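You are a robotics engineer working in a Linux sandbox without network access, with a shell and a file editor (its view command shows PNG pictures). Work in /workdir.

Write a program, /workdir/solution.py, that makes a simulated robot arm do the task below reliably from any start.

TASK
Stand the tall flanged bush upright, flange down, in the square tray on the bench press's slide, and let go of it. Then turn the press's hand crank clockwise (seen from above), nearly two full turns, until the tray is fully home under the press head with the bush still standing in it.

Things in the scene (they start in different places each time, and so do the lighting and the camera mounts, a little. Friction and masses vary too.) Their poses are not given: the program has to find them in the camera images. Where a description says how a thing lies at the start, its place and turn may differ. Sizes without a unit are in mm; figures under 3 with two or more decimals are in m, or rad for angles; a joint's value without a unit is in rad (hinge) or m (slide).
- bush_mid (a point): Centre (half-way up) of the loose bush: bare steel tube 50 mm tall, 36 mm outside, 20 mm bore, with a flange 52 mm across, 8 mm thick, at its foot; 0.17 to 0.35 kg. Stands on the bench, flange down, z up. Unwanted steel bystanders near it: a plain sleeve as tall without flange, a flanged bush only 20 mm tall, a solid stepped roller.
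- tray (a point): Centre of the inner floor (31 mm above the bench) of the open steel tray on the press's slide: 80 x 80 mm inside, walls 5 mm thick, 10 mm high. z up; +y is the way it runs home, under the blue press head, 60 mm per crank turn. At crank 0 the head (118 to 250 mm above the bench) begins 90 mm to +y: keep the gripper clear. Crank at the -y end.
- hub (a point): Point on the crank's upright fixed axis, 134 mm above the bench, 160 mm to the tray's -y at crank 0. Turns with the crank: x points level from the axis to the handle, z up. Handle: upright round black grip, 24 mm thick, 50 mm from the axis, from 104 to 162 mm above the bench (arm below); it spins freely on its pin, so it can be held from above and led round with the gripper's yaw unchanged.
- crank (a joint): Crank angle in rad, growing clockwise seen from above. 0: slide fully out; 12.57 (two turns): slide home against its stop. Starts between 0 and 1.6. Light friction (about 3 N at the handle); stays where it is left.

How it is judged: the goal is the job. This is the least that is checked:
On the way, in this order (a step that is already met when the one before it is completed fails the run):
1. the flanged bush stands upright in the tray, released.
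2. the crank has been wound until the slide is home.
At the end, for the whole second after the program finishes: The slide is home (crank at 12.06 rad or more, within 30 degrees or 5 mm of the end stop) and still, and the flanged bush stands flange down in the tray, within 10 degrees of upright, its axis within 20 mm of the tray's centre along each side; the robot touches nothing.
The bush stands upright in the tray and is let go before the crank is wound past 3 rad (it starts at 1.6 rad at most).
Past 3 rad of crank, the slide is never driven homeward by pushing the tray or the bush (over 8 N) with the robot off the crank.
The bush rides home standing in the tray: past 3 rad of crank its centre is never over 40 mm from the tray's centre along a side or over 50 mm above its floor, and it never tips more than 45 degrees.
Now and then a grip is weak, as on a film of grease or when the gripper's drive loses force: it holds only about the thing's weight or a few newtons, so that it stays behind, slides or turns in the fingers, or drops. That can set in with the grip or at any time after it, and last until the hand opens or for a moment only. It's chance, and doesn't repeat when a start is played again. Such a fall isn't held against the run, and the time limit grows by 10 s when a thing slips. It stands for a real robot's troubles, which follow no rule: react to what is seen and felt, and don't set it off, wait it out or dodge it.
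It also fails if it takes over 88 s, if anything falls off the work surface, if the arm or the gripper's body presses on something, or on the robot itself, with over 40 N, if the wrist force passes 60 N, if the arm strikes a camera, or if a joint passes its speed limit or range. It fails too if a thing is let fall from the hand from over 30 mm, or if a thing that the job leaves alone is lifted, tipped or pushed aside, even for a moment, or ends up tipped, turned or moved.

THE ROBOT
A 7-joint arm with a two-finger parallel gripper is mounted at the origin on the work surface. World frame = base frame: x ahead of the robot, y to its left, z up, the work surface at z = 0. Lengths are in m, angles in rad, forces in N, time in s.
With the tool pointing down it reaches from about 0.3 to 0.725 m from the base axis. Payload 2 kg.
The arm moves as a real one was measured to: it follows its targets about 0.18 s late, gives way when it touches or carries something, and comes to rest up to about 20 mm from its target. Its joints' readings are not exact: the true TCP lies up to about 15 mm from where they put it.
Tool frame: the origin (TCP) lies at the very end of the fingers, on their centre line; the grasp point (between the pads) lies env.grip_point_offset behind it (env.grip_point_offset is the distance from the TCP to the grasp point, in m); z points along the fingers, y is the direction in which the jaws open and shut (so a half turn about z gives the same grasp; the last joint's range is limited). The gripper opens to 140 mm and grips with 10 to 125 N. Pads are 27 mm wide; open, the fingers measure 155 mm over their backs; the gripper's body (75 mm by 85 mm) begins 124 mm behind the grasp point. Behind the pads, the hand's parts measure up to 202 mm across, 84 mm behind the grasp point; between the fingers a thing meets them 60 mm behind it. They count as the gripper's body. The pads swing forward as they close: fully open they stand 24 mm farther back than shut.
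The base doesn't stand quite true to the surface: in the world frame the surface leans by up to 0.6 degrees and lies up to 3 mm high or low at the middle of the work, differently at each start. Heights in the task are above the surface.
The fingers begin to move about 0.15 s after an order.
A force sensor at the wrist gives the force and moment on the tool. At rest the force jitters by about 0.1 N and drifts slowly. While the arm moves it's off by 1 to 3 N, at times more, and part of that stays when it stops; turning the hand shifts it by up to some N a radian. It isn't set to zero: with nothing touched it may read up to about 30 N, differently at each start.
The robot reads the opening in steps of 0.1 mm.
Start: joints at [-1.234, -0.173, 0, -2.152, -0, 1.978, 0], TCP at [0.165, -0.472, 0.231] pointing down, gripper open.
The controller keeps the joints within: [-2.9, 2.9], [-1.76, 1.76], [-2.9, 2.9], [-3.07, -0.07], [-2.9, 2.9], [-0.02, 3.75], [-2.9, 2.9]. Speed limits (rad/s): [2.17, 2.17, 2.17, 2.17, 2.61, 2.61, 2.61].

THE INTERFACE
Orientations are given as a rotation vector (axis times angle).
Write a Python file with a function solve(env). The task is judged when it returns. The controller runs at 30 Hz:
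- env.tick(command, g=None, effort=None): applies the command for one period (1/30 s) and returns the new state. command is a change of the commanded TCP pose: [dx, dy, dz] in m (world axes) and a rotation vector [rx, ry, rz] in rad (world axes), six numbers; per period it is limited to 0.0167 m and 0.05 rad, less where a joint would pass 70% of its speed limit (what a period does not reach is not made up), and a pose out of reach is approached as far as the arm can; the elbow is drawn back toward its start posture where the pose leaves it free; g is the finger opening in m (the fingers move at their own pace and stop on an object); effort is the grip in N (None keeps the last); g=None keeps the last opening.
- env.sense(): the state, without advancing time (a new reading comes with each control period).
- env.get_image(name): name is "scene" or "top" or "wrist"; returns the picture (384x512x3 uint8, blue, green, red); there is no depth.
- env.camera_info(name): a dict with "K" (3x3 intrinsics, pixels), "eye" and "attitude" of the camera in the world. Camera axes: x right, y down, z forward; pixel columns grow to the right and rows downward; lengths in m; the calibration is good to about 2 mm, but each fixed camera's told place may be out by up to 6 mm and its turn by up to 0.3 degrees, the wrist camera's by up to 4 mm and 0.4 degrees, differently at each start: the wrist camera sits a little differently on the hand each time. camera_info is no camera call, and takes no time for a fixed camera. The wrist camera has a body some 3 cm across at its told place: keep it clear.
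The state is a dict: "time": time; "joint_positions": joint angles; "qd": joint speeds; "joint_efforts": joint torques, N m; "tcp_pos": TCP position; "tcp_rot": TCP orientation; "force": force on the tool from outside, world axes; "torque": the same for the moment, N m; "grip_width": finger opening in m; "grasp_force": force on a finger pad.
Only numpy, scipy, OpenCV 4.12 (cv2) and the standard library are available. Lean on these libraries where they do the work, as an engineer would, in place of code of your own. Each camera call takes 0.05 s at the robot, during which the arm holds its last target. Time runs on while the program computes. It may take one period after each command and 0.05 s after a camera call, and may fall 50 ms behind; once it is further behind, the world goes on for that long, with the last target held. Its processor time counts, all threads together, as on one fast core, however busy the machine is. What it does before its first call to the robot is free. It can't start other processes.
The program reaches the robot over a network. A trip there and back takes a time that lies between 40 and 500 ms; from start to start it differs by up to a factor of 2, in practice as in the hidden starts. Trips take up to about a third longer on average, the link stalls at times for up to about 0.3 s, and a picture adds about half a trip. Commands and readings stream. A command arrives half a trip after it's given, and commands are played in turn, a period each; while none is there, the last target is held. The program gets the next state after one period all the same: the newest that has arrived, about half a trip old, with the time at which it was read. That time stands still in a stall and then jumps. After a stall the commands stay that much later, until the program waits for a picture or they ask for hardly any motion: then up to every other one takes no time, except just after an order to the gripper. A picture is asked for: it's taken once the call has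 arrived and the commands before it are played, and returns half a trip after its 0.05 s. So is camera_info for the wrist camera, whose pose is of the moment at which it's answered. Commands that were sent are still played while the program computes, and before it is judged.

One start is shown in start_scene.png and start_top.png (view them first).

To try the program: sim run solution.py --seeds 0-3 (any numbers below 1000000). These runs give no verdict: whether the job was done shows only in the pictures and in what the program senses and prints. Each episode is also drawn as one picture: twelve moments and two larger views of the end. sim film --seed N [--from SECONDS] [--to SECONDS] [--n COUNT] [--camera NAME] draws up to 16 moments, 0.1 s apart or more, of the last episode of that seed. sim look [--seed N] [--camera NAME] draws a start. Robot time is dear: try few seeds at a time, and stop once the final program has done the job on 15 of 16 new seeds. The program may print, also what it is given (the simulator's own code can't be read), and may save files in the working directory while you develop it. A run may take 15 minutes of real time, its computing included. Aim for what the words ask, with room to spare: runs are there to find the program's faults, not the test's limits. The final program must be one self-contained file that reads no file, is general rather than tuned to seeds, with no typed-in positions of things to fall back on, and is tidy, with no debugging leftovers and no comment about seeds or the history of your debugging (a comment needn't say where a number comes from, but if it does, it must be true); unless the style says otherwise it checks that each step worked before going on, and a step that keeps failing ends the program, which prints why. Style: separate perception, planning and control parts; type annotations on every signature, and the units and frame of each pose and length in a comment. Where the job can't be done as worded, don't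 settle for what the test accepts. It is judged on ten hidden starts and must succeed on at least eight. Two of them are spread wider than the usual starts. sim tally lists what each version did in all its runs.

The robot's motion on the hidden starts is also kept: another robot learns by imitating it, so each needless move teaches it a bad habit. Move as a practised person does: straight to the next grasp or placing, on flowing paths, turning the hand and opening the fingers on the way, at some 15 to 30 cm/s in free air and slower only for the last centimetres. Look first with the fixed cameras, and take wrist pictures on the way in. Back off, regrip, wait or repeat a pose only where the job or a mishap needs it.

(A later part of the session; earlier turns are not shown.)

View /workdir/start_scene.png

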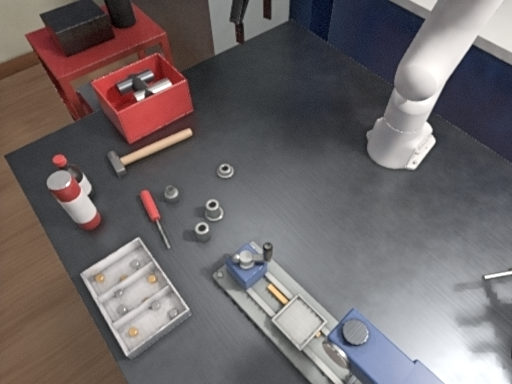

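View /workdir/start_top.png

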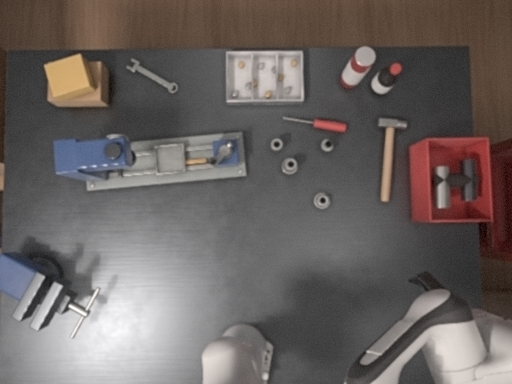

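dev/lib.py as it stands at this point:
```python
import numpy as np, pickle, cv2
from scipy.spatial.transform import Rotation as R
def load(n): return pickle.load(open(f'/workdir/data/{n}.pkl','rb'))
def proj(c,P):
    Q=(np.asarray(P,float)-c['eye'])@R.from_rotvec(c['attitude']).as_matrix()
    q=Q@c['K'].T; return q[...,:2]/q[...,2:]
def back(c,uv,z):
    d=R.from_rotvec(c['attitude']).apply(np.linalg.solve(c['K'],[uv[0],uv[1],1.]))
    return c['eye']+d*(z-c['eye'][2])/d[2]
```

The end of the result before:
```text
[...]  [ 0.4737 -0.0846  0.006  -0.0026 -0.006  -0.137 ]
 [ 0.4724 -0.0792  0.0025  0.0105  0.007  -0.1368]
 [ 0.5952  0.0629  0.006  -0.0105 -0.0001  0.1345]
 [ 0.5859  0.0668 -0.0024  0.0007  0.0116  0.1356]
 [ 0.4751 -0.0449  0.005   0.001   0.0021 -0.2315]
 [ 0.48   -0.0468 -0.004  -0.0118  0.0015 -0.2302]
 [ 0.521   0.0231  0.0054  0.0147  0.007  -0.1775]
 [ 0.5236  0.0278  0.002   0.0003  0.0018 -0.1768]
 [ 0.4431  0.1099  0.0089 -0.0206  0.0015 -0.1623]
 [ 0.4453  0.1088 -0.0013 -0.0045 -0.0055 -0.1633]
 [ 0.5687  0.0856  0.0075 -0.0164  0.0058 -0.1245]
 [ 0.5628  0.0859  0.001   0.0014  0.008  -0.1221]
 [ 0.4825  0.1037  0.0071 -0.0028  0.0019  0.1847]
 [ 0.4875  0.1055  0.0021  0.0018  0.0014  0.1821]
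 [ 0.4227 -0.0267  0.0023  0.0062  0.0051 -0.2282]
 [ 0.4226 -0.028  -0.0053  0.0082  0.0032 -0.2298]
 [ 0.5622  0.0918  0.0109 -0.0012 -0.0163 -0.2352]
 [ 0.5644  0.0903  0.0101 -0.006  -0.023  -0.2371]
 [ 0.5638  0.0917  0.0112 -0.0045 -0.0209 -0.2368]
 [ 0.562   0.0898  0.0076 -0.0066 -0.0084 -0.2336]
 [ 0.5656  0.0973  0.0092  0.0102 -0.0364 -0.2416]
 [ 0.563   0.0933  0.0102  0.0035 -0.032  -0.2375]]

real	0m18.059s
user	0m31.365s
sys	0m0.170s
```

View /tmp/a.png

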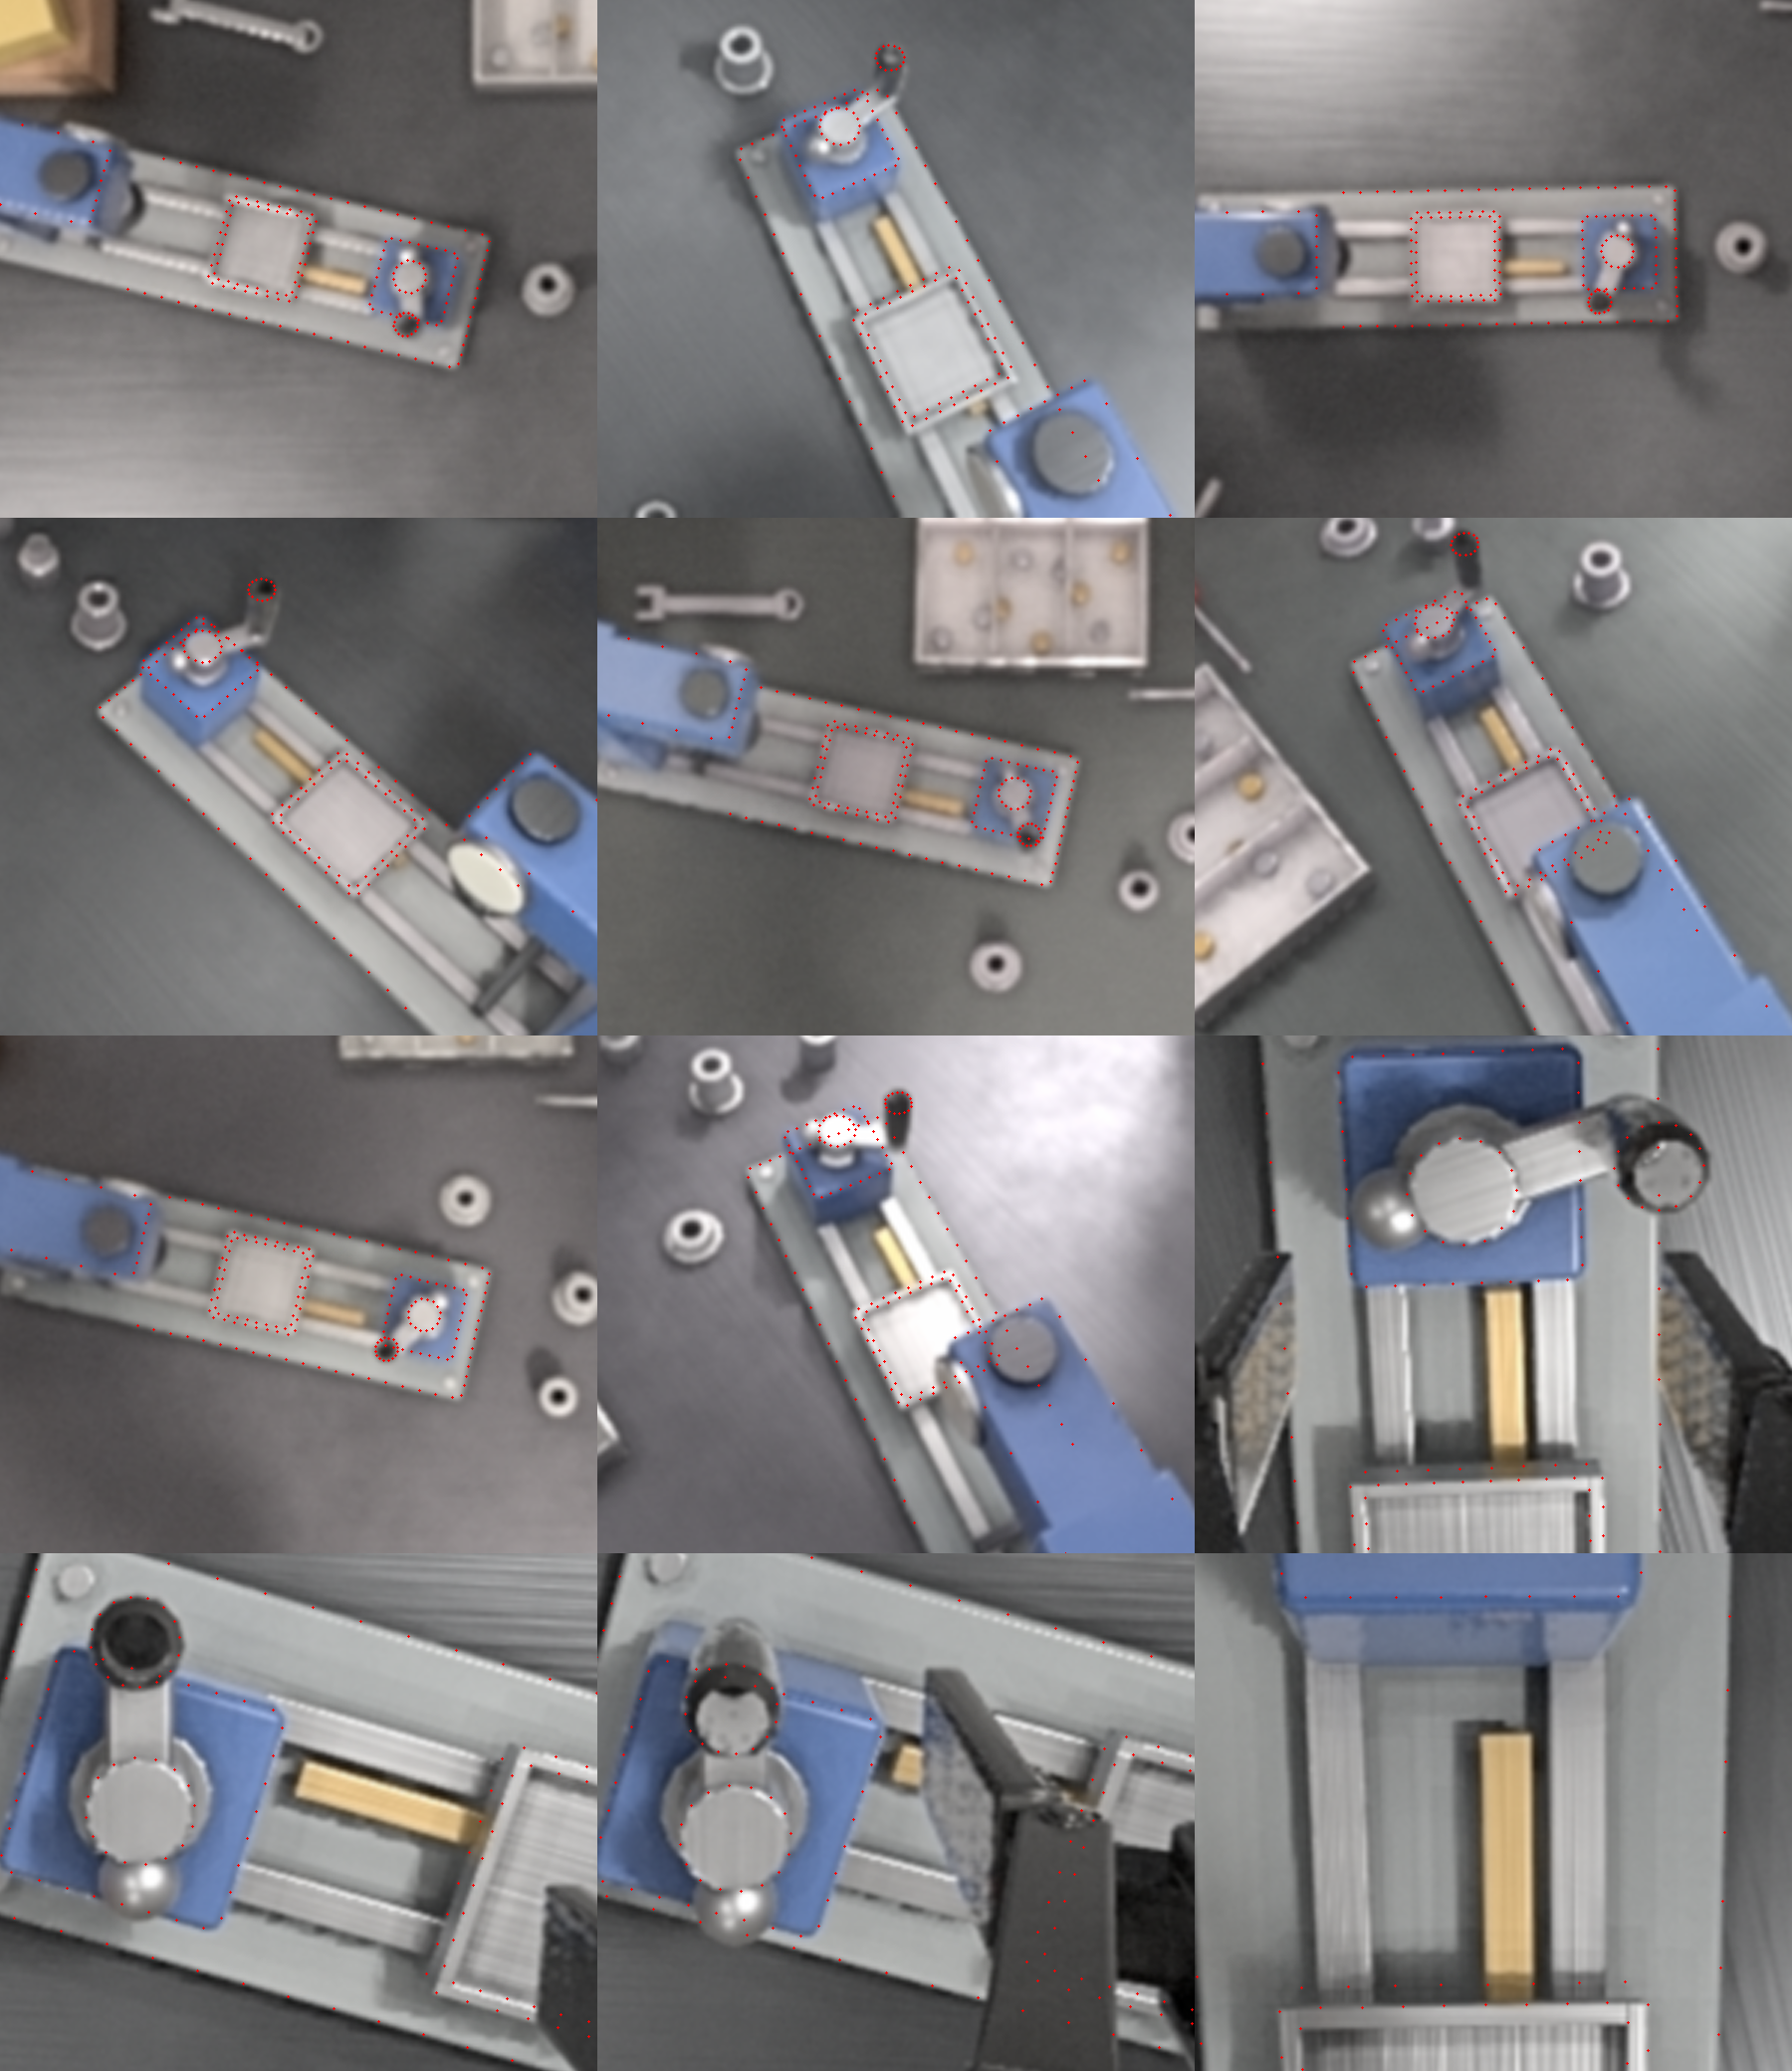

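```bash
cd /workdir; cat > dev/p1.py <<'E'
"""Stand the flanged bush in the press's tray, then wind the slide home.

Units are m, rad, N and s. Poses are in the world (robot base) frame unless a comment names
another. The press frame has its origin on the bench under the crank's axis, y along the slide
toward the head, and z up. What the wrist camera measures is in the world frame as the joint
readings put it, so that the arm's own position error drops out of a reach toward it.
"""
from __future__ import annotations

from dataclasses import dataclass, replace
from functools import cached_property
from typing import Any, Callable

import cv2
import numpy as np
from scipy import ndimage, optimize, signal
from scipy.spatial.transform import Rotation

cv2.setNumThreads(1)
Array = np.ndarray
UP = np.array([0.0, 0.0, 1.0])

# The bush and its look-alikes, m.
BUSH_HEIGHT, SHORT_BUSH_HEIGHT, FLANGE_HEIGHT = 0.050, 0.020, 0.008
BORE_RADIUS, TUBE_RADIUS, FLANGE_RADIUS = 0.010, 0.018, 0.026

# The press: m in the press frame, rad.
TRAY_OUT, TRAY_FLOOR, TRAY_RIM = 0.160, 0.031, 0.041  # y at crank 0; z; z
SLIDE_PER_RAD = 0.060 / (2 * np.pi)
CRANK_RADIUS, HANDLE_RADIUS, HANDLE_TOP = 0.050, 0.012, 0.162
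HANDLE_BEARING = 3.85  # of the handle from the x axis, at crank 0
CRANK_LATEST_START, CRANK_HOME = 1.6, 4 * np.pi


class StepFailed(Exception):
    """A step of the job cannot be completed; the message says why."""


def wrap(angle: Any) -> Any:
    """The same angle (rad) within a half turn of zero."""
    return (angle + np.pi) % (2 * np.pi) - np.pi


def level(bearing: Any) -> Array:
    """Level unit vectors at bearings (rad) from the x axis."""
    return np.stack([np.cos(bearing), np.sin(bearing), np.zeros_like(bearing, float)], axis=-1)


def bearing_of(vector: Array) -> float:
    """Bearing (rad) of a vector from the x axis, seen from above."""
    return float(np.arctan2(vector[1], vector[0]))


# ======================================================================================
# Perception
# ======================================================================================

@dataclass
class View:
    """A picture and the camera that took it."""
    image: Array  # blue, green, red
    intrinsics: Array  # pixels
    eye: Array  # m, world
    axes: Array  # camera axes as columns, world
    hidden: Array | None = None  # per pixel, 1 where the hand blocks the view

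    def project(self, points: Array) -> Array:
        """Pixels (column, row) of points (m, world)."""
        rays = (points - self.eye) @ (self.axes @ self.intrinsics.T)
        return rays[..., :2] / rays[..., 2:]

    def sees(self, pixels: Array) -> Array:
        """Which pixels lie inside the picture and clear of the hand."""
        inside = ((pixels > 3) & (pixels < np.array(self.image.shape[1::-1]) - 4)).all(axis=-1)
        return inside if self.hidden is None else inside & (sample(self.hidden, pixels[None])[0] == 0)

    def pixel_size(self, point: Array) -> float:
        """Length (m) that a pixel spans at a point (m, world)."""
        return float(np.linalg.norm(point - self.eye) / self.intrinsics[0, 0])

    @cached_property
    def colour(self) -> Array:
        return cv2.GaussianBlur(self.image.astype(np.float32), (0, 0), 0.7)

    @cached_property
    def grey(self) -> Array:
        return cv2.cvtColor(self.colour, cv2.COLOR_BGR2GRAY)

    @cached_property
    def blueness(self) -> Array:
        """About 0.15 on the press's blue paint, 0 on grey things, negative on brass."""
        blue, _, red = cv2.split(self.colour)
        ratio = (blue - red) / (blue + red + 20)
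        return ratio - np.median(ratio[::4, ::4])

    @cached_property
    def tensor(self) -> Array:
        """Colour structure tensor (xx, xy, yy) per pixel."""
        dx, dy = (cv2.Sobel(self.colour, -1, i, 1 - i, scale=1 / 8) for i in (1, 0))
        mean = np.full((1, 3), 1 / 3, np.float32)
        return cv2.merge([cv2.transform(product, mean) for product in (dx * dx, dx * dy, dy * dy)])

    def contrast(self, pixels: Array, normals: Array) -> Array:
        """Grey levels per pixel across edges with normals (n, 2) at pixels (m, n, 2)."""
        nx, ny = normals.T.astype(np.float32)
        tensor = sample(self.tensor, pixels)
        square = tensor[..., 0] * nx * nx + tensor[..., 1] * (2 * nx * ny) + tensor[..., 2] * ny * ny
        return np.sqrt(np.maximum(square, 0))


def sample(layer: Array, pixels: Array) -> Array:
    """Values of a picture layer at a 2-D array of pixels; zero outside the picture."""
    return cv2.remap(layer, pixels.astype(np.float32), None, cv2.INTER_LINEAR)


def level_grid(centre: Array, half_size: float, step: float) -> Array:
    """Level square grid of points (m, world), indexed [x, y], round a centre."""
    ticks = step * np.arange(-round(half_size / step), round(half_size / step) + 1)
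    x, y = np.meshgrid(ticks, ticks, indexing="ij")
    return centre + np.dstack([x, y, np.zeros_like(x)])


# An outline is an array of edge samples, one per row: point (m), then unit tangent.

def line(start: Any, end: Any, count: int) -> Array:
    start, span = np.asarray(start, float), np.subtract(end, start)
    points = start + np.outer((np.arange(count) + 0.5) / count, span)
    return np.hstack([points, np.tile(span / np.linalg.norm(span), (count, 1))])


def circle(centre: Any, radius: float, count: int) -> Array:
    bearings = np.arange(count) * 2 * np.pi / count
    return np.hstack([centre + radius * level(bearings), level(bearings + np.pi / 2)])


def square(half_side: float, height: float, per_side: int) -> Array:
    corners = half_side * np.sqrt(2) * level(np.pi / 4 + np.arange(5) * np.pi / 2) + height * UP
    return np.vstack([line(a, b, per_side) for a, b in zip(corners, corners[1:])])


def placed(outline: Array, origin: Any, axes: Array) -> Array:
    """An outline given in a frame with this origin (m) and these axes, in the outer frame."""
    return np.hstack([outline[:, :3] @ axes.T + origin, outline[:, 3:] @ axes.T])


def turn(rotation_vector: Any) -> Array:
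    return cv2.Rodrigues(np.asarray(rotation_vector, float))[0]


def imaged(view: View, outline: Array) -> tuple[Array, Array]:
    """Pixels and unit picture normals of an outline (world)."""
    pixels = view.project(outline[:, :3])
    along = view.project(outline[:, :3] + 1e-4 * outline[:, 3:]) - pixels
    return pixels, along[:, ::-1] * [1, -1] / np.linalg.norm(along, axis=1, keepdims=True)


def edge_scores(view: View, pixels: Array, normals: Array) -> Array:
    """Mean edge evidence, 0 to 1, for each of m trial placings (m, n, 2) of an outline."""
    contrast = view.contrast(pixels, normals)
    return (contrast / (contrast + 8)).mean(axis=1)


def best_shift(view: View, outline: Array, span: float) -> tuple[Array, float]:
    """The level shift (m, world), up to span, that best lays an outline on edges; its score."""
    outline = outline[view.sees(view.project(outline[:, :3]))]
    if len(outline) < 10:
        return np.zeros(3), 0.0
    pixels, normals = imaged(view, outline)
    slopes = [(view.project(outline[:, :3] + 0.01 * axis) - pixels) / 0.01 for axis in np.eye(3)[:2]]
    shifts = level_grid(np.zeros(3), span, 1.4 * view.pixel_size(outline[0, :3])).reshape(-1, 3)
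    moved = shifts[:, :2].astype(np.float32) @ np.float32(slopes).reshape(2, -1)
    scores = edge_scores(view, np.float32(pixels) + moved.reshape(len(shifts), -1, 2), normals)
    return shifts[scores.argmax()], float(scores.max())


def fit_outline(view: View, model: Callable[[Array], Array], guess: Array, spread: Array,
                span: float) -> tuple[Array, float]:
    """Fit a model's outline (world) to a picture's edges.

    The parameters begin with x and y (m, world), which are first searched within span; spread
    is how far each may be expected to move from there. Returns the parameters and the share of
    the visible outline that lies on an edge.
    """
    start = guess.astype(float)
    start[:2] += best_shift(view, model(start), span)[0][:2]
    change, support = np.zeros(len(start)), 0.0  # change is in units of spread
    for reach in (4, 3, 2):  # pixels
        pixels, normals = imaged(view, model(start + change * spread))
        offsets = np.arange(-reach - 1, reach + 2)
        profile = view.contrast(pixels + offsets[:, None, None] * normals, normals)
        peak = 1 + (profile * np.exp(-0.5 * (offsets[:, None] / reach) ** 2))[1:-1].argmax(axis=0)
        before, at, after = (profile[peak + i, np.arange(len(peak))] for i in (-1, 0, 1))
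        seen = view.sees(pixels)
        found = seen & (at > np.maximum(np.maximum(before, after), 3))
        if found.sum() < 10:
            return guess, 0.0
        offset = offsets[peak] + 0.5 * (before - after) / np.minimum(before - 2 * at + after, -1e-6)
        edges = pixels + offset[:, None] * normals

        def misfit(trial: Array) -> Array:
            apart = view.project(model(start + trial * spread)[:, :3]) - edges
            return np.r_[(apart * normals).sum(axis=1)[found], 0.7 * trial]

        result = optimize.least_squares(misfit, change, loss="cauchy", f_scale=reach / 3, max_nfev=4)
        change = result.x
        support = (np.abs(result.fun[:found.sum()]) < 1.2).sum() / seen.sum()
    return start + change * spread, float(support)


# ---- The press -----------------------------------------------------------------------

@dataclass(frozen=True)
class Press:
    origin: Array  # of the press frame: m, world
    heading: float  # of the press frame's x axis: rad, world
    crank: float  # rad
    lean: Array  # rad about the world's x and y

    @property
    def axes(self) -> Array:
        return turn([*self.lean, 0]) @ turn(self.heading * UP)

    def world(self, local: Any) -> Array:
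        """Points (m, press frame) in the world."""
        return self.origin + np.asarray(local) @ self.axes.T

    @property
    def tray(self) -> Array:
        """Centre of the tray's floor: m, world."""
        return self.world([0, TRAY_OUT + SLIDE_PER_RAD * self.crank, TRAY_FLOOR])

    def handle(self, height: float) -> Array:
        """Point of the handle's axis at a height above the bench: m, world."""
        return self.world(CRANK_RADIUS * level(HANDLE_BEARING - self.crank) + height * UP)


# Outlines in the press frame; the tray's is about its centre, the crank's has the handle on +x.
BASE_OUTLINE = np.vstack([
    *(line((x, -0.055, 0.012), (x, 0.260, 0.012), 30) for x in (-0.070, 0.070)),  # base plate
    line((-0.070, -0.055, 0.012), (0.070, -0.055, 0.012), 20),
    square(0.036, 0.076, 12),  # gearbox
    circle(0.107 * UP, 0.0154, 20)])  # boss on the crank's axis
HEAD_OUTLINE = np.vstack([
    *(line((x, 0.250, 0.236), (x, 0.370, 0.236), 10) for x in (-0.035, 0.035)),
    line((-0.035, 0.250, 0.236), (0.035, 0.250, 0.236), 8)])
TRAY_OUTLINE = np.vstack([square(0.045, TRAY_RIM, 12), square(0.040, TRAY_RIM, 10)])
CRANK_OUTLINE = np.vstack([
    *(line((0.016, y, 0.103), (0.040, y, 0.103), 6) for y in (-0.009, 0.009)),  # arm
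    circle((-0.0215, 0, 0.099), 0.011, 12)[3:10],  # counterweight
    circle((CRANK_RADIUS, 0, 0.156), 0.011, 18)])  # top of the handle


def crank_outline(crank: float) -> Array:
    """Outline of the crank at an angle (rad), in the press frame."""
    return placed(CRANK_OUTLINE, 0, turn((HANDLE_BEARING - crank) * UP))


def fit_press(view: View, guess: Press, span: float, crank_known: bool = True) -> tuple[Press, float]:
    """The press as a picture shows it, within span (m) of a guess, and the fit's support."""
    def press_of(p: Array) -> Press:
        return Press(p[:3], p[3], p[4], p[5:])

    def model(p: Array) -> Array:
        press = press_of(p)
        tray = TRAY_OUTLINE + [0, TRAY_OUT + SLIDE_PER_RAD * press.crank, 0, 0, 0, 0]
        rest = [tray, crank_outline(press.crank)] if crank_known else [HEAD_OUTLINE]
        return placed(np.vstack([BASE_OUTLINE, *rest]), press.origin, press.axes)

    start = np.r_[guess.origin, guess.heading, guess.crank, guess.lean]
    depth, lean = (0.002, 0.003) if view.hidden is None else (0.008, 0.01)  # m, rad
    spread = np.array([0.005, 0.005, depth, 0.03, 0.1, lean, lean])
    fitted, support = fit_outline(view, model, start, spread, span)
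    return press_of(fitted), support


def read_crank(sightings: list[tuple[View, Press]], low: float, high: float) -> float:
    """The crank angle (rad), between low and high, that best explains the pictures."""
    angles = np.arange(low, high, 0.04)
    scores = np.zeros(len(angles))
    for view, press in sightings:
        outline = placed(np.vstack([crank_outline(a) for a in angles]), press.origin, press.axes)
        pixels, normals = imaged(view, outline)
        contrast = view.contrast(pixels[None], normals).reshape(len(angles), -1)
        scores += (contrast / (contrast + 8)).mean(axis=1)
        bearings = level(HANDLE_BEARING - angles)[:, None]
        handle = press.world(CRANK_RADIUS * bearings + np.outer([0.125, 0.14, 0.15], UP))
        arm = press.world(np.array([[0.02], [0.025], [0.03]]) * bearings + 0.103 * UP)
        dark, bright = (sample(view.grey, view.project(points)).mean(axis=1) for points in (handle, arm))
        scores += 0.3 * (bright - dark) / (bright + dark + 20)
    return float(angles[scores.argmax()])


def find_press(top: View, scene: View) -> tuple[Press, View]:
    """The press as the top camera puts it, and the scene view shifted to agree with that."""
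    step = 0.004
    grid = level_grid(np.array([0.45, 0.0, 0.07]), 0.45, step)  # the arm's reach, at gearbox height
    radius = np.linalg.norm(level_grid(np.zeros(3), 0.068, step), axis=2)
    box, around = (radius > 0.022) & (radius < 0.040), (radius > 0.054) & (radius < 0.066)
    blue = sample(top.blueness, top.project(grid)).clip(0, 0.15)
    response = cv2.filter2D(blue, -1, box / box.sum() - 2 * around / around.sum())
    origin = grid.reshape(-1, 3)[response.argmax()] * [1, 1, 0]

    headings = np.radians(np.arange(-180, 180))
    across, along = level(headings)[:, None], level(headings + np.pi / 2)[:, None]
    head = np.hstack([origin + x * across + y * along + 0.236 * UP
                      for x in (-0.03, 0, 0.03) for y in np.arange(0.26, 0.42, 0.02)])
    rack = np.hstack([origin - 0.016 * across + y * along + 0.02 * UP for y in (0.08, 0.09, 0.10, 0.11)])
    head_blue, rack_blue = (sample(top.blueness, top.project(p)).mean(axis=1) for p in (head, rack))
    heading = headings[(head_blue - 0.3 * rack_blue).argmax()]

    press = Press(origin, heading, 0.0, np.zeros(2))
    for span in (0.012, 0.004):
        press, support = fit_press(top, press, span, crank_known=False)
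    if support < 0.4:
        raise StepFailed("the top camera does not show the press")
    in_scene, scene_support = fit_press(scene, press, 0.02, crank_known=False)
    if scene_support > 0.4:
        scene = replace(scene, eye=scene.eye + press.origin - in_scene.origin)
    crank = read_crank([(top, press), (scene, press)], -0.1, CRANK_LATEST_START + 0.15)
    return replace(press, crank=crank), scene


# ---- The bush and its bystanders -------------------------------------------------------

def match_part(view: View, foot: Array, height: float, flange_radius: float,
               span: float) -> tuple[float, Array]:
    """Correlate a drawing of an upright bored part with the picture, within span (m) of foot
    (m, world). Returns the best correlation and the foot that gives it."""
    step = 0.002
    centre = foot + 0.025 * UP
    patch = level_grid(centre, 0.044, step)

    def crossing(z: float) -> Array:
        return (view.eye + (patch - view.eye) * (foot[2] + z - view.eye[2]) / (centre[2] - view.eye[2])
                - foot)[..., :2]

    radii = np.array([np.linalg.norm(crossing(z), axis=2) for z in np.linspace(height, FLANGE_HEIGHT, 7)])
    drawing = np.select(  # bore, top face, side, flange; else bench
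        [radii[0] < BORE_RADIUS, radii[0] < TUBE_RADIUS, radii.min(axis=0) < TUBE_RADIUS,
         radii[-1] < flange_radius], [0.1, 0.8, 0.45, 0.7], 0.3)
    drawing = cv2.GaussianBlur(drawing.astype(np.float32), (0, 0), 1.2)
    picture = sample(view.grey, view.project(level_grid(centre, 0.044 + span, step)))
    near = (np.minimum(radii[0] - TUBE_RADIUS, radii[-1] - FLANGE_RADIUS) < 0.007).astype(np.float32)
    match = np.nan_to_num(cv2.matchTemplate(picture, drawing, cv2.TM_CCOEFF_NORMED, mask=near), posinf=0)
    return float(match.max()), level_grid(foot, span, step).reshape(-1, 3)[match.argmax()]


def find_parts(top: View, scene: View) -> list[Array]:
    """Feet (m, world) of the loose round parts, the likeliest to be the tall bush first."""
    step = 0.003
    grid = level_grid(np.array([0.45, 0.0, 0.03]), 0.48, step)
    radius = np.linalg.norm(level_grid(np.zeros(3), 0.03, step), axis=2)
    ring = np.select([radius < 0.009, radius < 0.021], [0.1, 0.8], 0.35).astype(np.float32)
    response = cv2.matchTemplate(sample(top.grey, top.project(grid)),
                                 cv2.GaussianBlur(ring, (0, 0), 1), cv2.TM_CCOEFF_NORMED)
    peaks = (response == ndimage.maximum_filter(response, 13)) & (response > 0.4)
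    margin = len(ring) // 2
    spots = grid[margin:-margin, margin:-margin][peaks][np.argsort(-response[peaks])[:7]] * [1, 1, 0]

    shapes = [(BUSH_HEIGHT, FLANGE_RADIUS), (SHORT_BUSH_HEIGHT, FLANGE_RADIUS), (BUSH_HEIGHT, TUBE_RADIUS)]
    ranked = []
    for spot in spots:
        above = [match_part(top, spot, *shape, 0.008) for shape in shapes]
        aslant = [match_part(scene, foot, *shape, 0.006)[0] for (_, foot), shape in zip(above, shapes)]
        tall, short, sleeve = (2 * score + other for (score, _), other in zip(above, aslant))
        DBG.append((spot.round(3), np.round([a[0] for a in above], 2), np.round(aslant, 2), round(1.5 * tall - max(short, sleeve),2)))
        if max(score for score, _ in above) > 0.7:
            ranked.append((1.5 * tall - max(short, sleeve), above[0][1]))
    if not ranked:
        raise StepFailed("the fixed cameras show no bush")
    return [foot for _, foot in sorted(ranked, key=lambda entry: -entry[0])]
DBG=[]
E
cat > dev/t1.py <<'E'
import sys,time; sys.path.insert(0,'dev')
from lib import *
import p1 as S
def V(im,c): return S.View(im,c['K'],c['eye'],R.from_rotvec(c['attitude']).as_matrix())
for i in range(16):
    d=load(f'g{i}'); t0=time.process_time(); top,scene=V(*d['top']),V(*d['scene'])
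    p,sc=S.find_press(top,scene); t1=time.process_time(); S.DBG.clear(); parts=S.find_parts(top,sc); t2=time.process_time()
    print(i,p.origin.round(4),round(p.heading,3),round(3.85-p.crank,2),((sc.eye-scene.eye)*1e3).round(1),round(S.fit_press(top,p,.003,False)[1],2),round(S.fit_press(sc,p,.003,False)[1],2),f'{t1-t0:.2f} {t2-t1:.2f}',len(parts))
    for r in sorted(S.DBG,key=lambda r:-r[3])[:5]: print('    ',*r)
E
OPENBLAS_NUM_THREADS=1 python3 dev/t1.py
```

```text
0 [0.5549 0.096  0.0117] -0.243 3.51 [9.7 0.2 6.1] 0.84 0.79 0.06 0.10 3
     [ 0.558 -0.033  0.   ] [0.93 0.88 0.77] [0.85 0.33 0.74] 1.75
     [ 0.492 -0.309  0.   ] [0.61 0.63 0.69] [0.22 0.12 0.5 ] 0.3
     [ 0.477 -0.126  0.   ] [0.74 0.74 0.94] [0.49 0.04 0.81] 0.28
     [0.498 0.075 0.   ] [0.38 0.41 0.49] [0.17 0.27 0.01] 0.28
     [0.855 0.36  0.   ] [0.38 0.52 0.5 ] [0. 0. 0.] 0.11
Traceback (most recent call last):
  File "/workdir/dev/t1.py", line 7, in <module>
    p,sc=S.find_press(top,scene); t1=time.process_time(); S.DBG.clear(); parts=S.find_parts(top,sc); t2=time.process_time()
         ~~~~~~~~~~~~^^^^^^^^^^^
  File "/workdir/dev/p1.py", line 315, in find_press
    raise StepFailed("the top camera does not show the press")
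p1.StepFailed: the top camera does not show the press
```

```bash
cd /workdir; python3 - <<'E'
s=open('dev/p1.py').read()
s=s.replace('''    press = Press(origin, heading, 0.0, np.zeros(2))
    for span in (0.012, 0.004):
        press, support = fit_press(top, press, span, crank_known=False)
''','''    trials = [Press(origin, heading + change, 0.0, np.zeros(2)) for change in np.arange(-0.1, 0.11, 0.02)]
    fixed = np.vstack([BASE_OUTLINE, HEAD_OUTLINE])
    press = max(trials, key=lambda trial: best_shift(top, placed(fixed, origin, trial.axes), 0.012)[1])
    press, support = fit_press(top, press, 0.012, crank_known=False)
''').replace("(0.002, 0.003) if","(0.0003, 0.003) if").replace("above) > 0.7","above) > 0.6")
open('dev/p1.py','w').write(s)
E
sed -i 's/\[:5\]/[:3]/' dev/t1.py; OPENBLAS_NUM_THREADS=1 python3 dev/t1.py
```

```text
0 [5.564e-01 9.710e-02 1.000e-04] -0.243 3.47 [12.7  3.3 -0.1] 0.77 0.79 0.05 0.09 4
     [ 0.558 -0.033  0.   ] [0.93 0.88 0.77] [0.84 0.29 0.74] 1.74
     [ 0.591 -0.321  0.   ] [0.8  0.92 0.84] [0.4  0.86 0.09] 0.31
     [ 0.477 -0.126  0.   ] [0.74 0.74 0.94] [0.52 0.03 0.83] 0.3
Traceback (most recent call last):
  File "/workdir/dev/t1.py", line 7, in <module>
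    p,sc=S.find_press(top,scene); t1=time.process_time(); S.DBG.clear(); parts=S.find_parts(top,sc); t2=time.process_time()
         ~~~~~~~~~~~~^^^^^^^^^^^
  File "/workdir/dev/p1.py", line 316, in find_press
    raise StepFailed("the top camera does not show the press")
p1.StepFailed: the top camera does not show the press
```

```bash
cd /workdir; python3 - <<'E'
import sys,time; sys.path.insert(0,'dev')
from lib import *
import p1 as S
def V(im,c): return S.View(im,c['K'],c['eye'],R.from_rotvec(c['attitude']).as_matrix())
f=S.fit_press
def g(*a,**k):
    r=f(*a,**k); print(a[1],r); return r
S.fit_press=g
d=load('g1'); top,scene=V(*d['top']),V(*d['scene'])
S.find_press(top,scene)
E
```

```text
Press(origin=array([0.574, 0.448, 0.   ]), heading=np.float64(1.2842771838760874), crank=0.0, lean=array([0., 0.])) (Press(origin=array([ 5.82037048e-01,  4.41729894e-01, -4.21549130e-06]), heading=np.float64(1.2911010487112364), crank=np.float64(2.2817563801358577e-18), lean=array([-0.0004684 ,  0.00795872])), 0.22727272727272727)
Traceback (most recent call last):
  File "<stdin>", line 10, in <module>
  File "/workdir/dev/p1.py", line 316, in find_press
    raise StepFailed("the top camera does not show the press")
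p1.StepFailed: the top camera does not show the press
```

```bash
cd /workdir; python3 - <<'E'
s=open('dev/p1.py').read()
a=s.index("def find_press"); b=s.index("    if support < 0.4:")
s=s[:a]+'''def strongest_peaks(response: Array, grid: Array, count: int) -> Array:
    """Bench points (m, world) under the highest separate maxima of a response over a grid."""
    peaks = response == ndimage.maximum_filter(response, 13)
    return grid[peaks][np.argsort(-response[peaks])[:count]] * [1, 1, 0]


def press_heading(top: View, origin: Array) -> float:
    """Rough heading (rad) of a press at origin (m, world), from its blue head and brass rack."""
    headings = np.radians(np.arange(-180, 180))
    across, along = level(headings)[:, None], level(headings + np.pi / 2)[:, None]
    head = np.hstack([origin + x * across + y * along + 0.236 * UP
                      for x in (-0.03, 0, 0.03) for y in np.arange(0.26, 0.42, 0.02)])
    rack = np.hstack([origin - 0.015 * across + y * along + 0.02 * UP for y in (0.08, 0.09, 0.10, 0.11)])
    head_blue, rack_blue = (sample(top.blueness, top.project(p)).mean(axis=1) for p in (head, rack))
    return float(headings[(head_blue - 0.3 * rack_blue).argmax()])


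def find_press(top: View, scene: View) -> tuple[Press, View]:
    """The press as the top camera puts it, and the scene view shifted to agree with that."""
    step = 0.004
    grid = level_grid(REACH_CENTRE + 0.07 * UP, REACH_HALF_SIZE, step)
    radius = np.linalg.norm(level_grid(np.zeros(3), 0.068, step), axis=2)
    gearbox, around = (radius > 0.022) & (radius < 0.040), (radius > 0.054) & (radius < 0.066)
    blue = sample(top.blueness, top.project(grid)).clip(0, 0.15)
    response = cv2.filter2D(blue, -1, gearbox / gearbox.sum() - 2 * around / around.sum())
    trials = [Press(origin, heading, 0.0, np.zeros(2)) for origin in strongest_peaks(response, grid, 3)
              for heading in press_heading(top, origin) + np.arange(-0.1, 0.11, 0.02)]
    fixed = np.vstack([BASE_OUTLINE, HEAD_OUTLINE])
    press = max(trials, key=lambda trial: best_shift(top, placed(fixed, trial.origin, trial.axes), 0.012)[1])
    press, support = fit_press(top, press, 0.012, crank_known=False)
'''+s[b:]
s=s.replace("CRANK_LATEST_START, CRANK_HOME = 1.6, 4 * np.pi\n","""CRANK_LATEST_START, CRANK_HOME = 1.6, 4 * np.pi

# The square of bench that is searched, which covers the arm's reach ahead: m, world.
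REACH_CENTRE, REACH_HALF_SIZE = np.array([0.35, 0.0, 0.0]), 0.5
""")
a=s.index("    grid = level_grid(np.array([0.45, 0.0, 0.03])"); b=s.index("    shapes = [")
s=s[:a]+'''    grid = level_grid(REACH_CENTRE + 0.03 * UP, REACH_HALF_SIZE, step)
    radius = np.linalg.norm(level_grid(np.zeros(3), 0.03, step), axis=2)
    ring = np.select([radius < 0.009, radius < 0.021], [0.1, 0.8], 0.35).astype(np.float32)
    response = cv2.matchTemplate(sample(top.grey, top.project(grid)),
                                 cv2.GaussianBlur(ring, (0, 0), 1), cv2.TM_CCOEFF_NORMED)
    spots = strongest_peaks(np.pad(response, len(ring) // 2), grid, 7)

'''+s[b:]
open('dev/p1.py','w').write(s)
E
sed -i 's/^import p1 as S/import p1 as S; np.set_printoptions(suppress=True)/' dev/t1.py; OPENBLAS_NUM_THREADS=1 python3 dev/t1.py
```

```text
0 [0.5564 0.0971 0.0001] -0.243 3.47 [12.7  3.3 -0.1] 0.77 0.79 0.06 0.09 4
     [ 0.557 -0.033  0.   ] [0.93 0.88 0.78] [0.85 0.29 0.75] 1.75
     [0.497 0.075 0.   ] [0.38 0.41 0.49] [0.19 0.27 0.05] 0.32
     [ 0.476 -0.126  0.   ] [0.75 0.75 0.95] [0.53 0.03 0.84] 0.29
1 [0.6102 0.1161 0.    ] 0.222 3.63 [-7.6  5.8  0.1] 0.85 0.75 0.05 0.09 4
     [ 0.437 -0.201  0.   ] [0.91 0.83 0.76] [0.84 0.44 0.72] 1.74
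     [ 0.605 -0.285  0.   ] [0.62 0.63 0.67] [0.16 0.3  0.46] 0.31
     [ 0.593 -0.177  0.   ] [0.86 0.92 0.87] [0.31 0.91 0.06] 0.29
2 [0.4383 0.0875 0.    ] -0.21 3.35 [ 6.9 -6.4  0. ] 0.76 0.74 0.05 0.09 4
     [ 0.608 -0.258  0.   ] [0.9  0.76 0.74] [0.85 0.34 0.63] 1.86
     [ 0.437 -0.144  0.   ] [0.73 0.74 0.89] [0.2  0.31 0.35] 0.36
     [ 0.557 -0.318  0.   ] [0.78 0.92 0.86] [0.39 0.86 0.08] 0.24
3 [0.4348 0.022  0.    ] 0.043 2.83 [-2.5 -5.5  0. ] 0.82 0.75 0.05 0.09 4
     [ 0.446 -0.102  0.   ] [0.92 0.92 0.78] [0.87 0.44 0.69] 1.77
     [0.428 0.189 0.   ] [0.46 0.48 0.41] [0.39 0.37 0.31] 0.64
     [ 0.386 -0.012  0.   ] [0.43 0.45 0.4 ] [0.21 0.28 0.08] 0.45
4 [ 0.6037 -0.0652  0.    ] -0.214 3.63 [-0.8  0.6 -0.1] 0.77 0.8 0.05 0.09 4
     [ 0.44  -0.048  0.   ] [0.92 0.91 0.76] [0.67 0.21 0.62] 1.64
     [ 0.575 -0.252  0.   ] [0.82 0.92 0.83] [0.38 0.9  0.16] 0.31
     [ 0.518 -0.195  0.   ] [0.71 0.74 0.86] [0.19 0.35 0.53] 0.16
5 [ 0.5348 -0.0435  0.    ] -0.112 2.87 [-2.1 -0.2  0. ] 0.81 0.78 0.05 0.09 4
     [ 0.686 -0.195  0.   ] [0.9  0.75 0.73] [0.88 0.4  0.7 ] 1.87
     [ 0.419 -0.15   0.   ] [0.92 0.91 0.81] [0.36 0.9  0.16] 0.59
     [ 0.479 -0.069  0.   ] [0.36 0.36 0.41] [0.22 0.17 0.01] 0.5
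6 [0.5215 0.0846 0.    ] -0.049 2.55 [-4.  -3.4 -0. ] 0.69 0.79 0.05 0.09 4
     [ 0.404 -0.27   0.   ] [0.89 0.83 0.78] [0.78 0.47 0.7 ] 1.6
     [0.467 0.054 0.   ] [0.38 0.4  0.42] [ 0.24  0.44 -0.09] 0.28
     [ 0.614 -0.318  0.   ] [0.78 0.91 0.84] [0.4  0.91 0.13] 0.21
7 [0.5523 0.063  0.    ] 0.144 2.91 [-4.2 -2.2  0. ] 0.71 0.78 0.05 0.09 4
     [ 0.404 -0.336  0.   ] [0.82 0.86 0.87] [0.66 0.27 0.43] 1.3
     [ 0.446 -0.165  0.   ] [0.72 0.76 0.88] [0.1  0.16 0.17] 0.38
     [ 0.818 -0.468  0.   ] [0.24 0.16 0.38] [ 0.09  0.16 -0.15] 0.24
8 [ 0.4743 -0.0845  0.    ] -0.139 2.95 [ 2.7 -4.  -0.1] 0.85 0.66 0.05 0.09 4
     [ 0.464 -0.303  0.   ] [0.85 0.78 0.78] [0.84 0.49 0.65] 1.59
     [ 0.389 -0.18   0.   ] [0.87 0.92 0.8 ] [0.38 0.86 0.05] 0.48
     [0.554 0.168 0.   ] [0.42 0.48 0.39] [0.32 0.35 0.28] 0.44
9 [0.5962 0.0636 0.    ] 0.135 3.47 [ 9.6 -3.2  0. ] 0.8 0.74 0.05 0.10 4
     [ 0.506 -0.126  0.   ] [0.94 0.9  0.77] [0.86 0.4  0.72] 1.86
     [0.548 0.021 0.   ] [0.35 0.36 0.42] [0.18 0.25 0.  ] 0.35
     [ 0.338 -0.372  0.   ] [0.31 0.31 0.47] [ 0.04  0.09 -0.2 ] 0.28
10 [ 0.4754 -0.0448  0.    ] -0.231 2.59 [-5.8 -2.   0.1] 0.7 0.65 0.05 0.09 4
     [ 0.5  -0.21  0.  ] [0.87 0.83 0.76] [0.72 0.3  0.66] 1.5
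     [ 0.419 -0.066  0.   ] [0.42 0.43 0.4 ] [0.21 0.02 0.36] 0.43
     [ 0.602 -0.09   0.   ] [0.85 0.94 0.81] [0.3  0.89 0.27] 0.21
11 [0.5218 0.0229 0.    ] -0.175 3.71 [-0.8 -4.2  0. ] 0.8 0.76 0.05 0.09 4
     [ 0.53  -0.132  0.   ] [0.94 0.88 0.79] [0.85 0.34 0.73] 1.79
     [ 0.419 -0.141  0.   ] [0.89 0.91 0.81] [0.34 0.89 0.08] 0.48
     [ 0.575 -0.258  0.   ] [0.6  0.6  0.63] [0.19 0.3  0.4 ] 0.41
12 [0.4434 0.1104 0.0001] -0.164 3.55 [-2.1  0.9  0.1] 0.81 0.76 0.05 0.09 4
     [ 0.458 -0.204  0.   ] [0.82 0.87 0.82] [0.7  0.29 0.63] 1.23
     [0.485 0.069 0.   ] [0.35 0.39 0.4 ] [0.21 0.31 0.22] 0.29
     [ 0.551 -0.126  0.   ] [0.62 0.7  0.8 ] [0.16 0.15 0.4 ] 0.1
13 [ 0.5698  0.0863 -0.    ] -0.125 2.67 [7.9 1.  0. ] 0.79 0.72 0.05 0.09 4
     [ 0.542 -0.231  0.   ] [0.93 0.85 0.77] [0.89 0.51 0.69] 1.89
     [ 0.434 -0.309  0.   ] [0.86 0.94 0.85] [0.39 0.85 0.1 ] 0.43
     [ 0.578 -0.321  0.   ] [0.65 0.71 0.82] [0.17 0.24 0.45] 0.1
14 [0.483  0.1047 0.    ] 0.183 2.35 [-3.5 -0.2 -0. ] 0.84 0.85 0.04 0.09 3
     [ 0.497 -0.063  0.   ] [0.88 0.92 0.81] [0.84 0.37 0.75] 1.52
     [ 0.422 -0.174  0.   ] [0.84 0.91 0.79] [0.38 0.9  0.08] 0.38
     [0.476 0.387 0.   ] [0.38 0.45 0.4 ] [0.26 0.32 0.2 ] 0.32
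15 [ 0.4234 -0.0259 -0.    ] -0.224 2.99 [-1.3 -0.6  0.1] 0.84 0.77 0.04 0.09 3
     [ 0.533 -0.135  0.   ] [0.84 0.87 0.82] [0.8  0.34 0.72] 1.35
     [0.479 0.021 0.   ] [0.44 0.44 0.41] [0.3  0.43 0.14] 0.44
     [0.422 0.057 0.   ] [0.35 0.38 0.46] [0.23 0.29 0.13] 0.35
```

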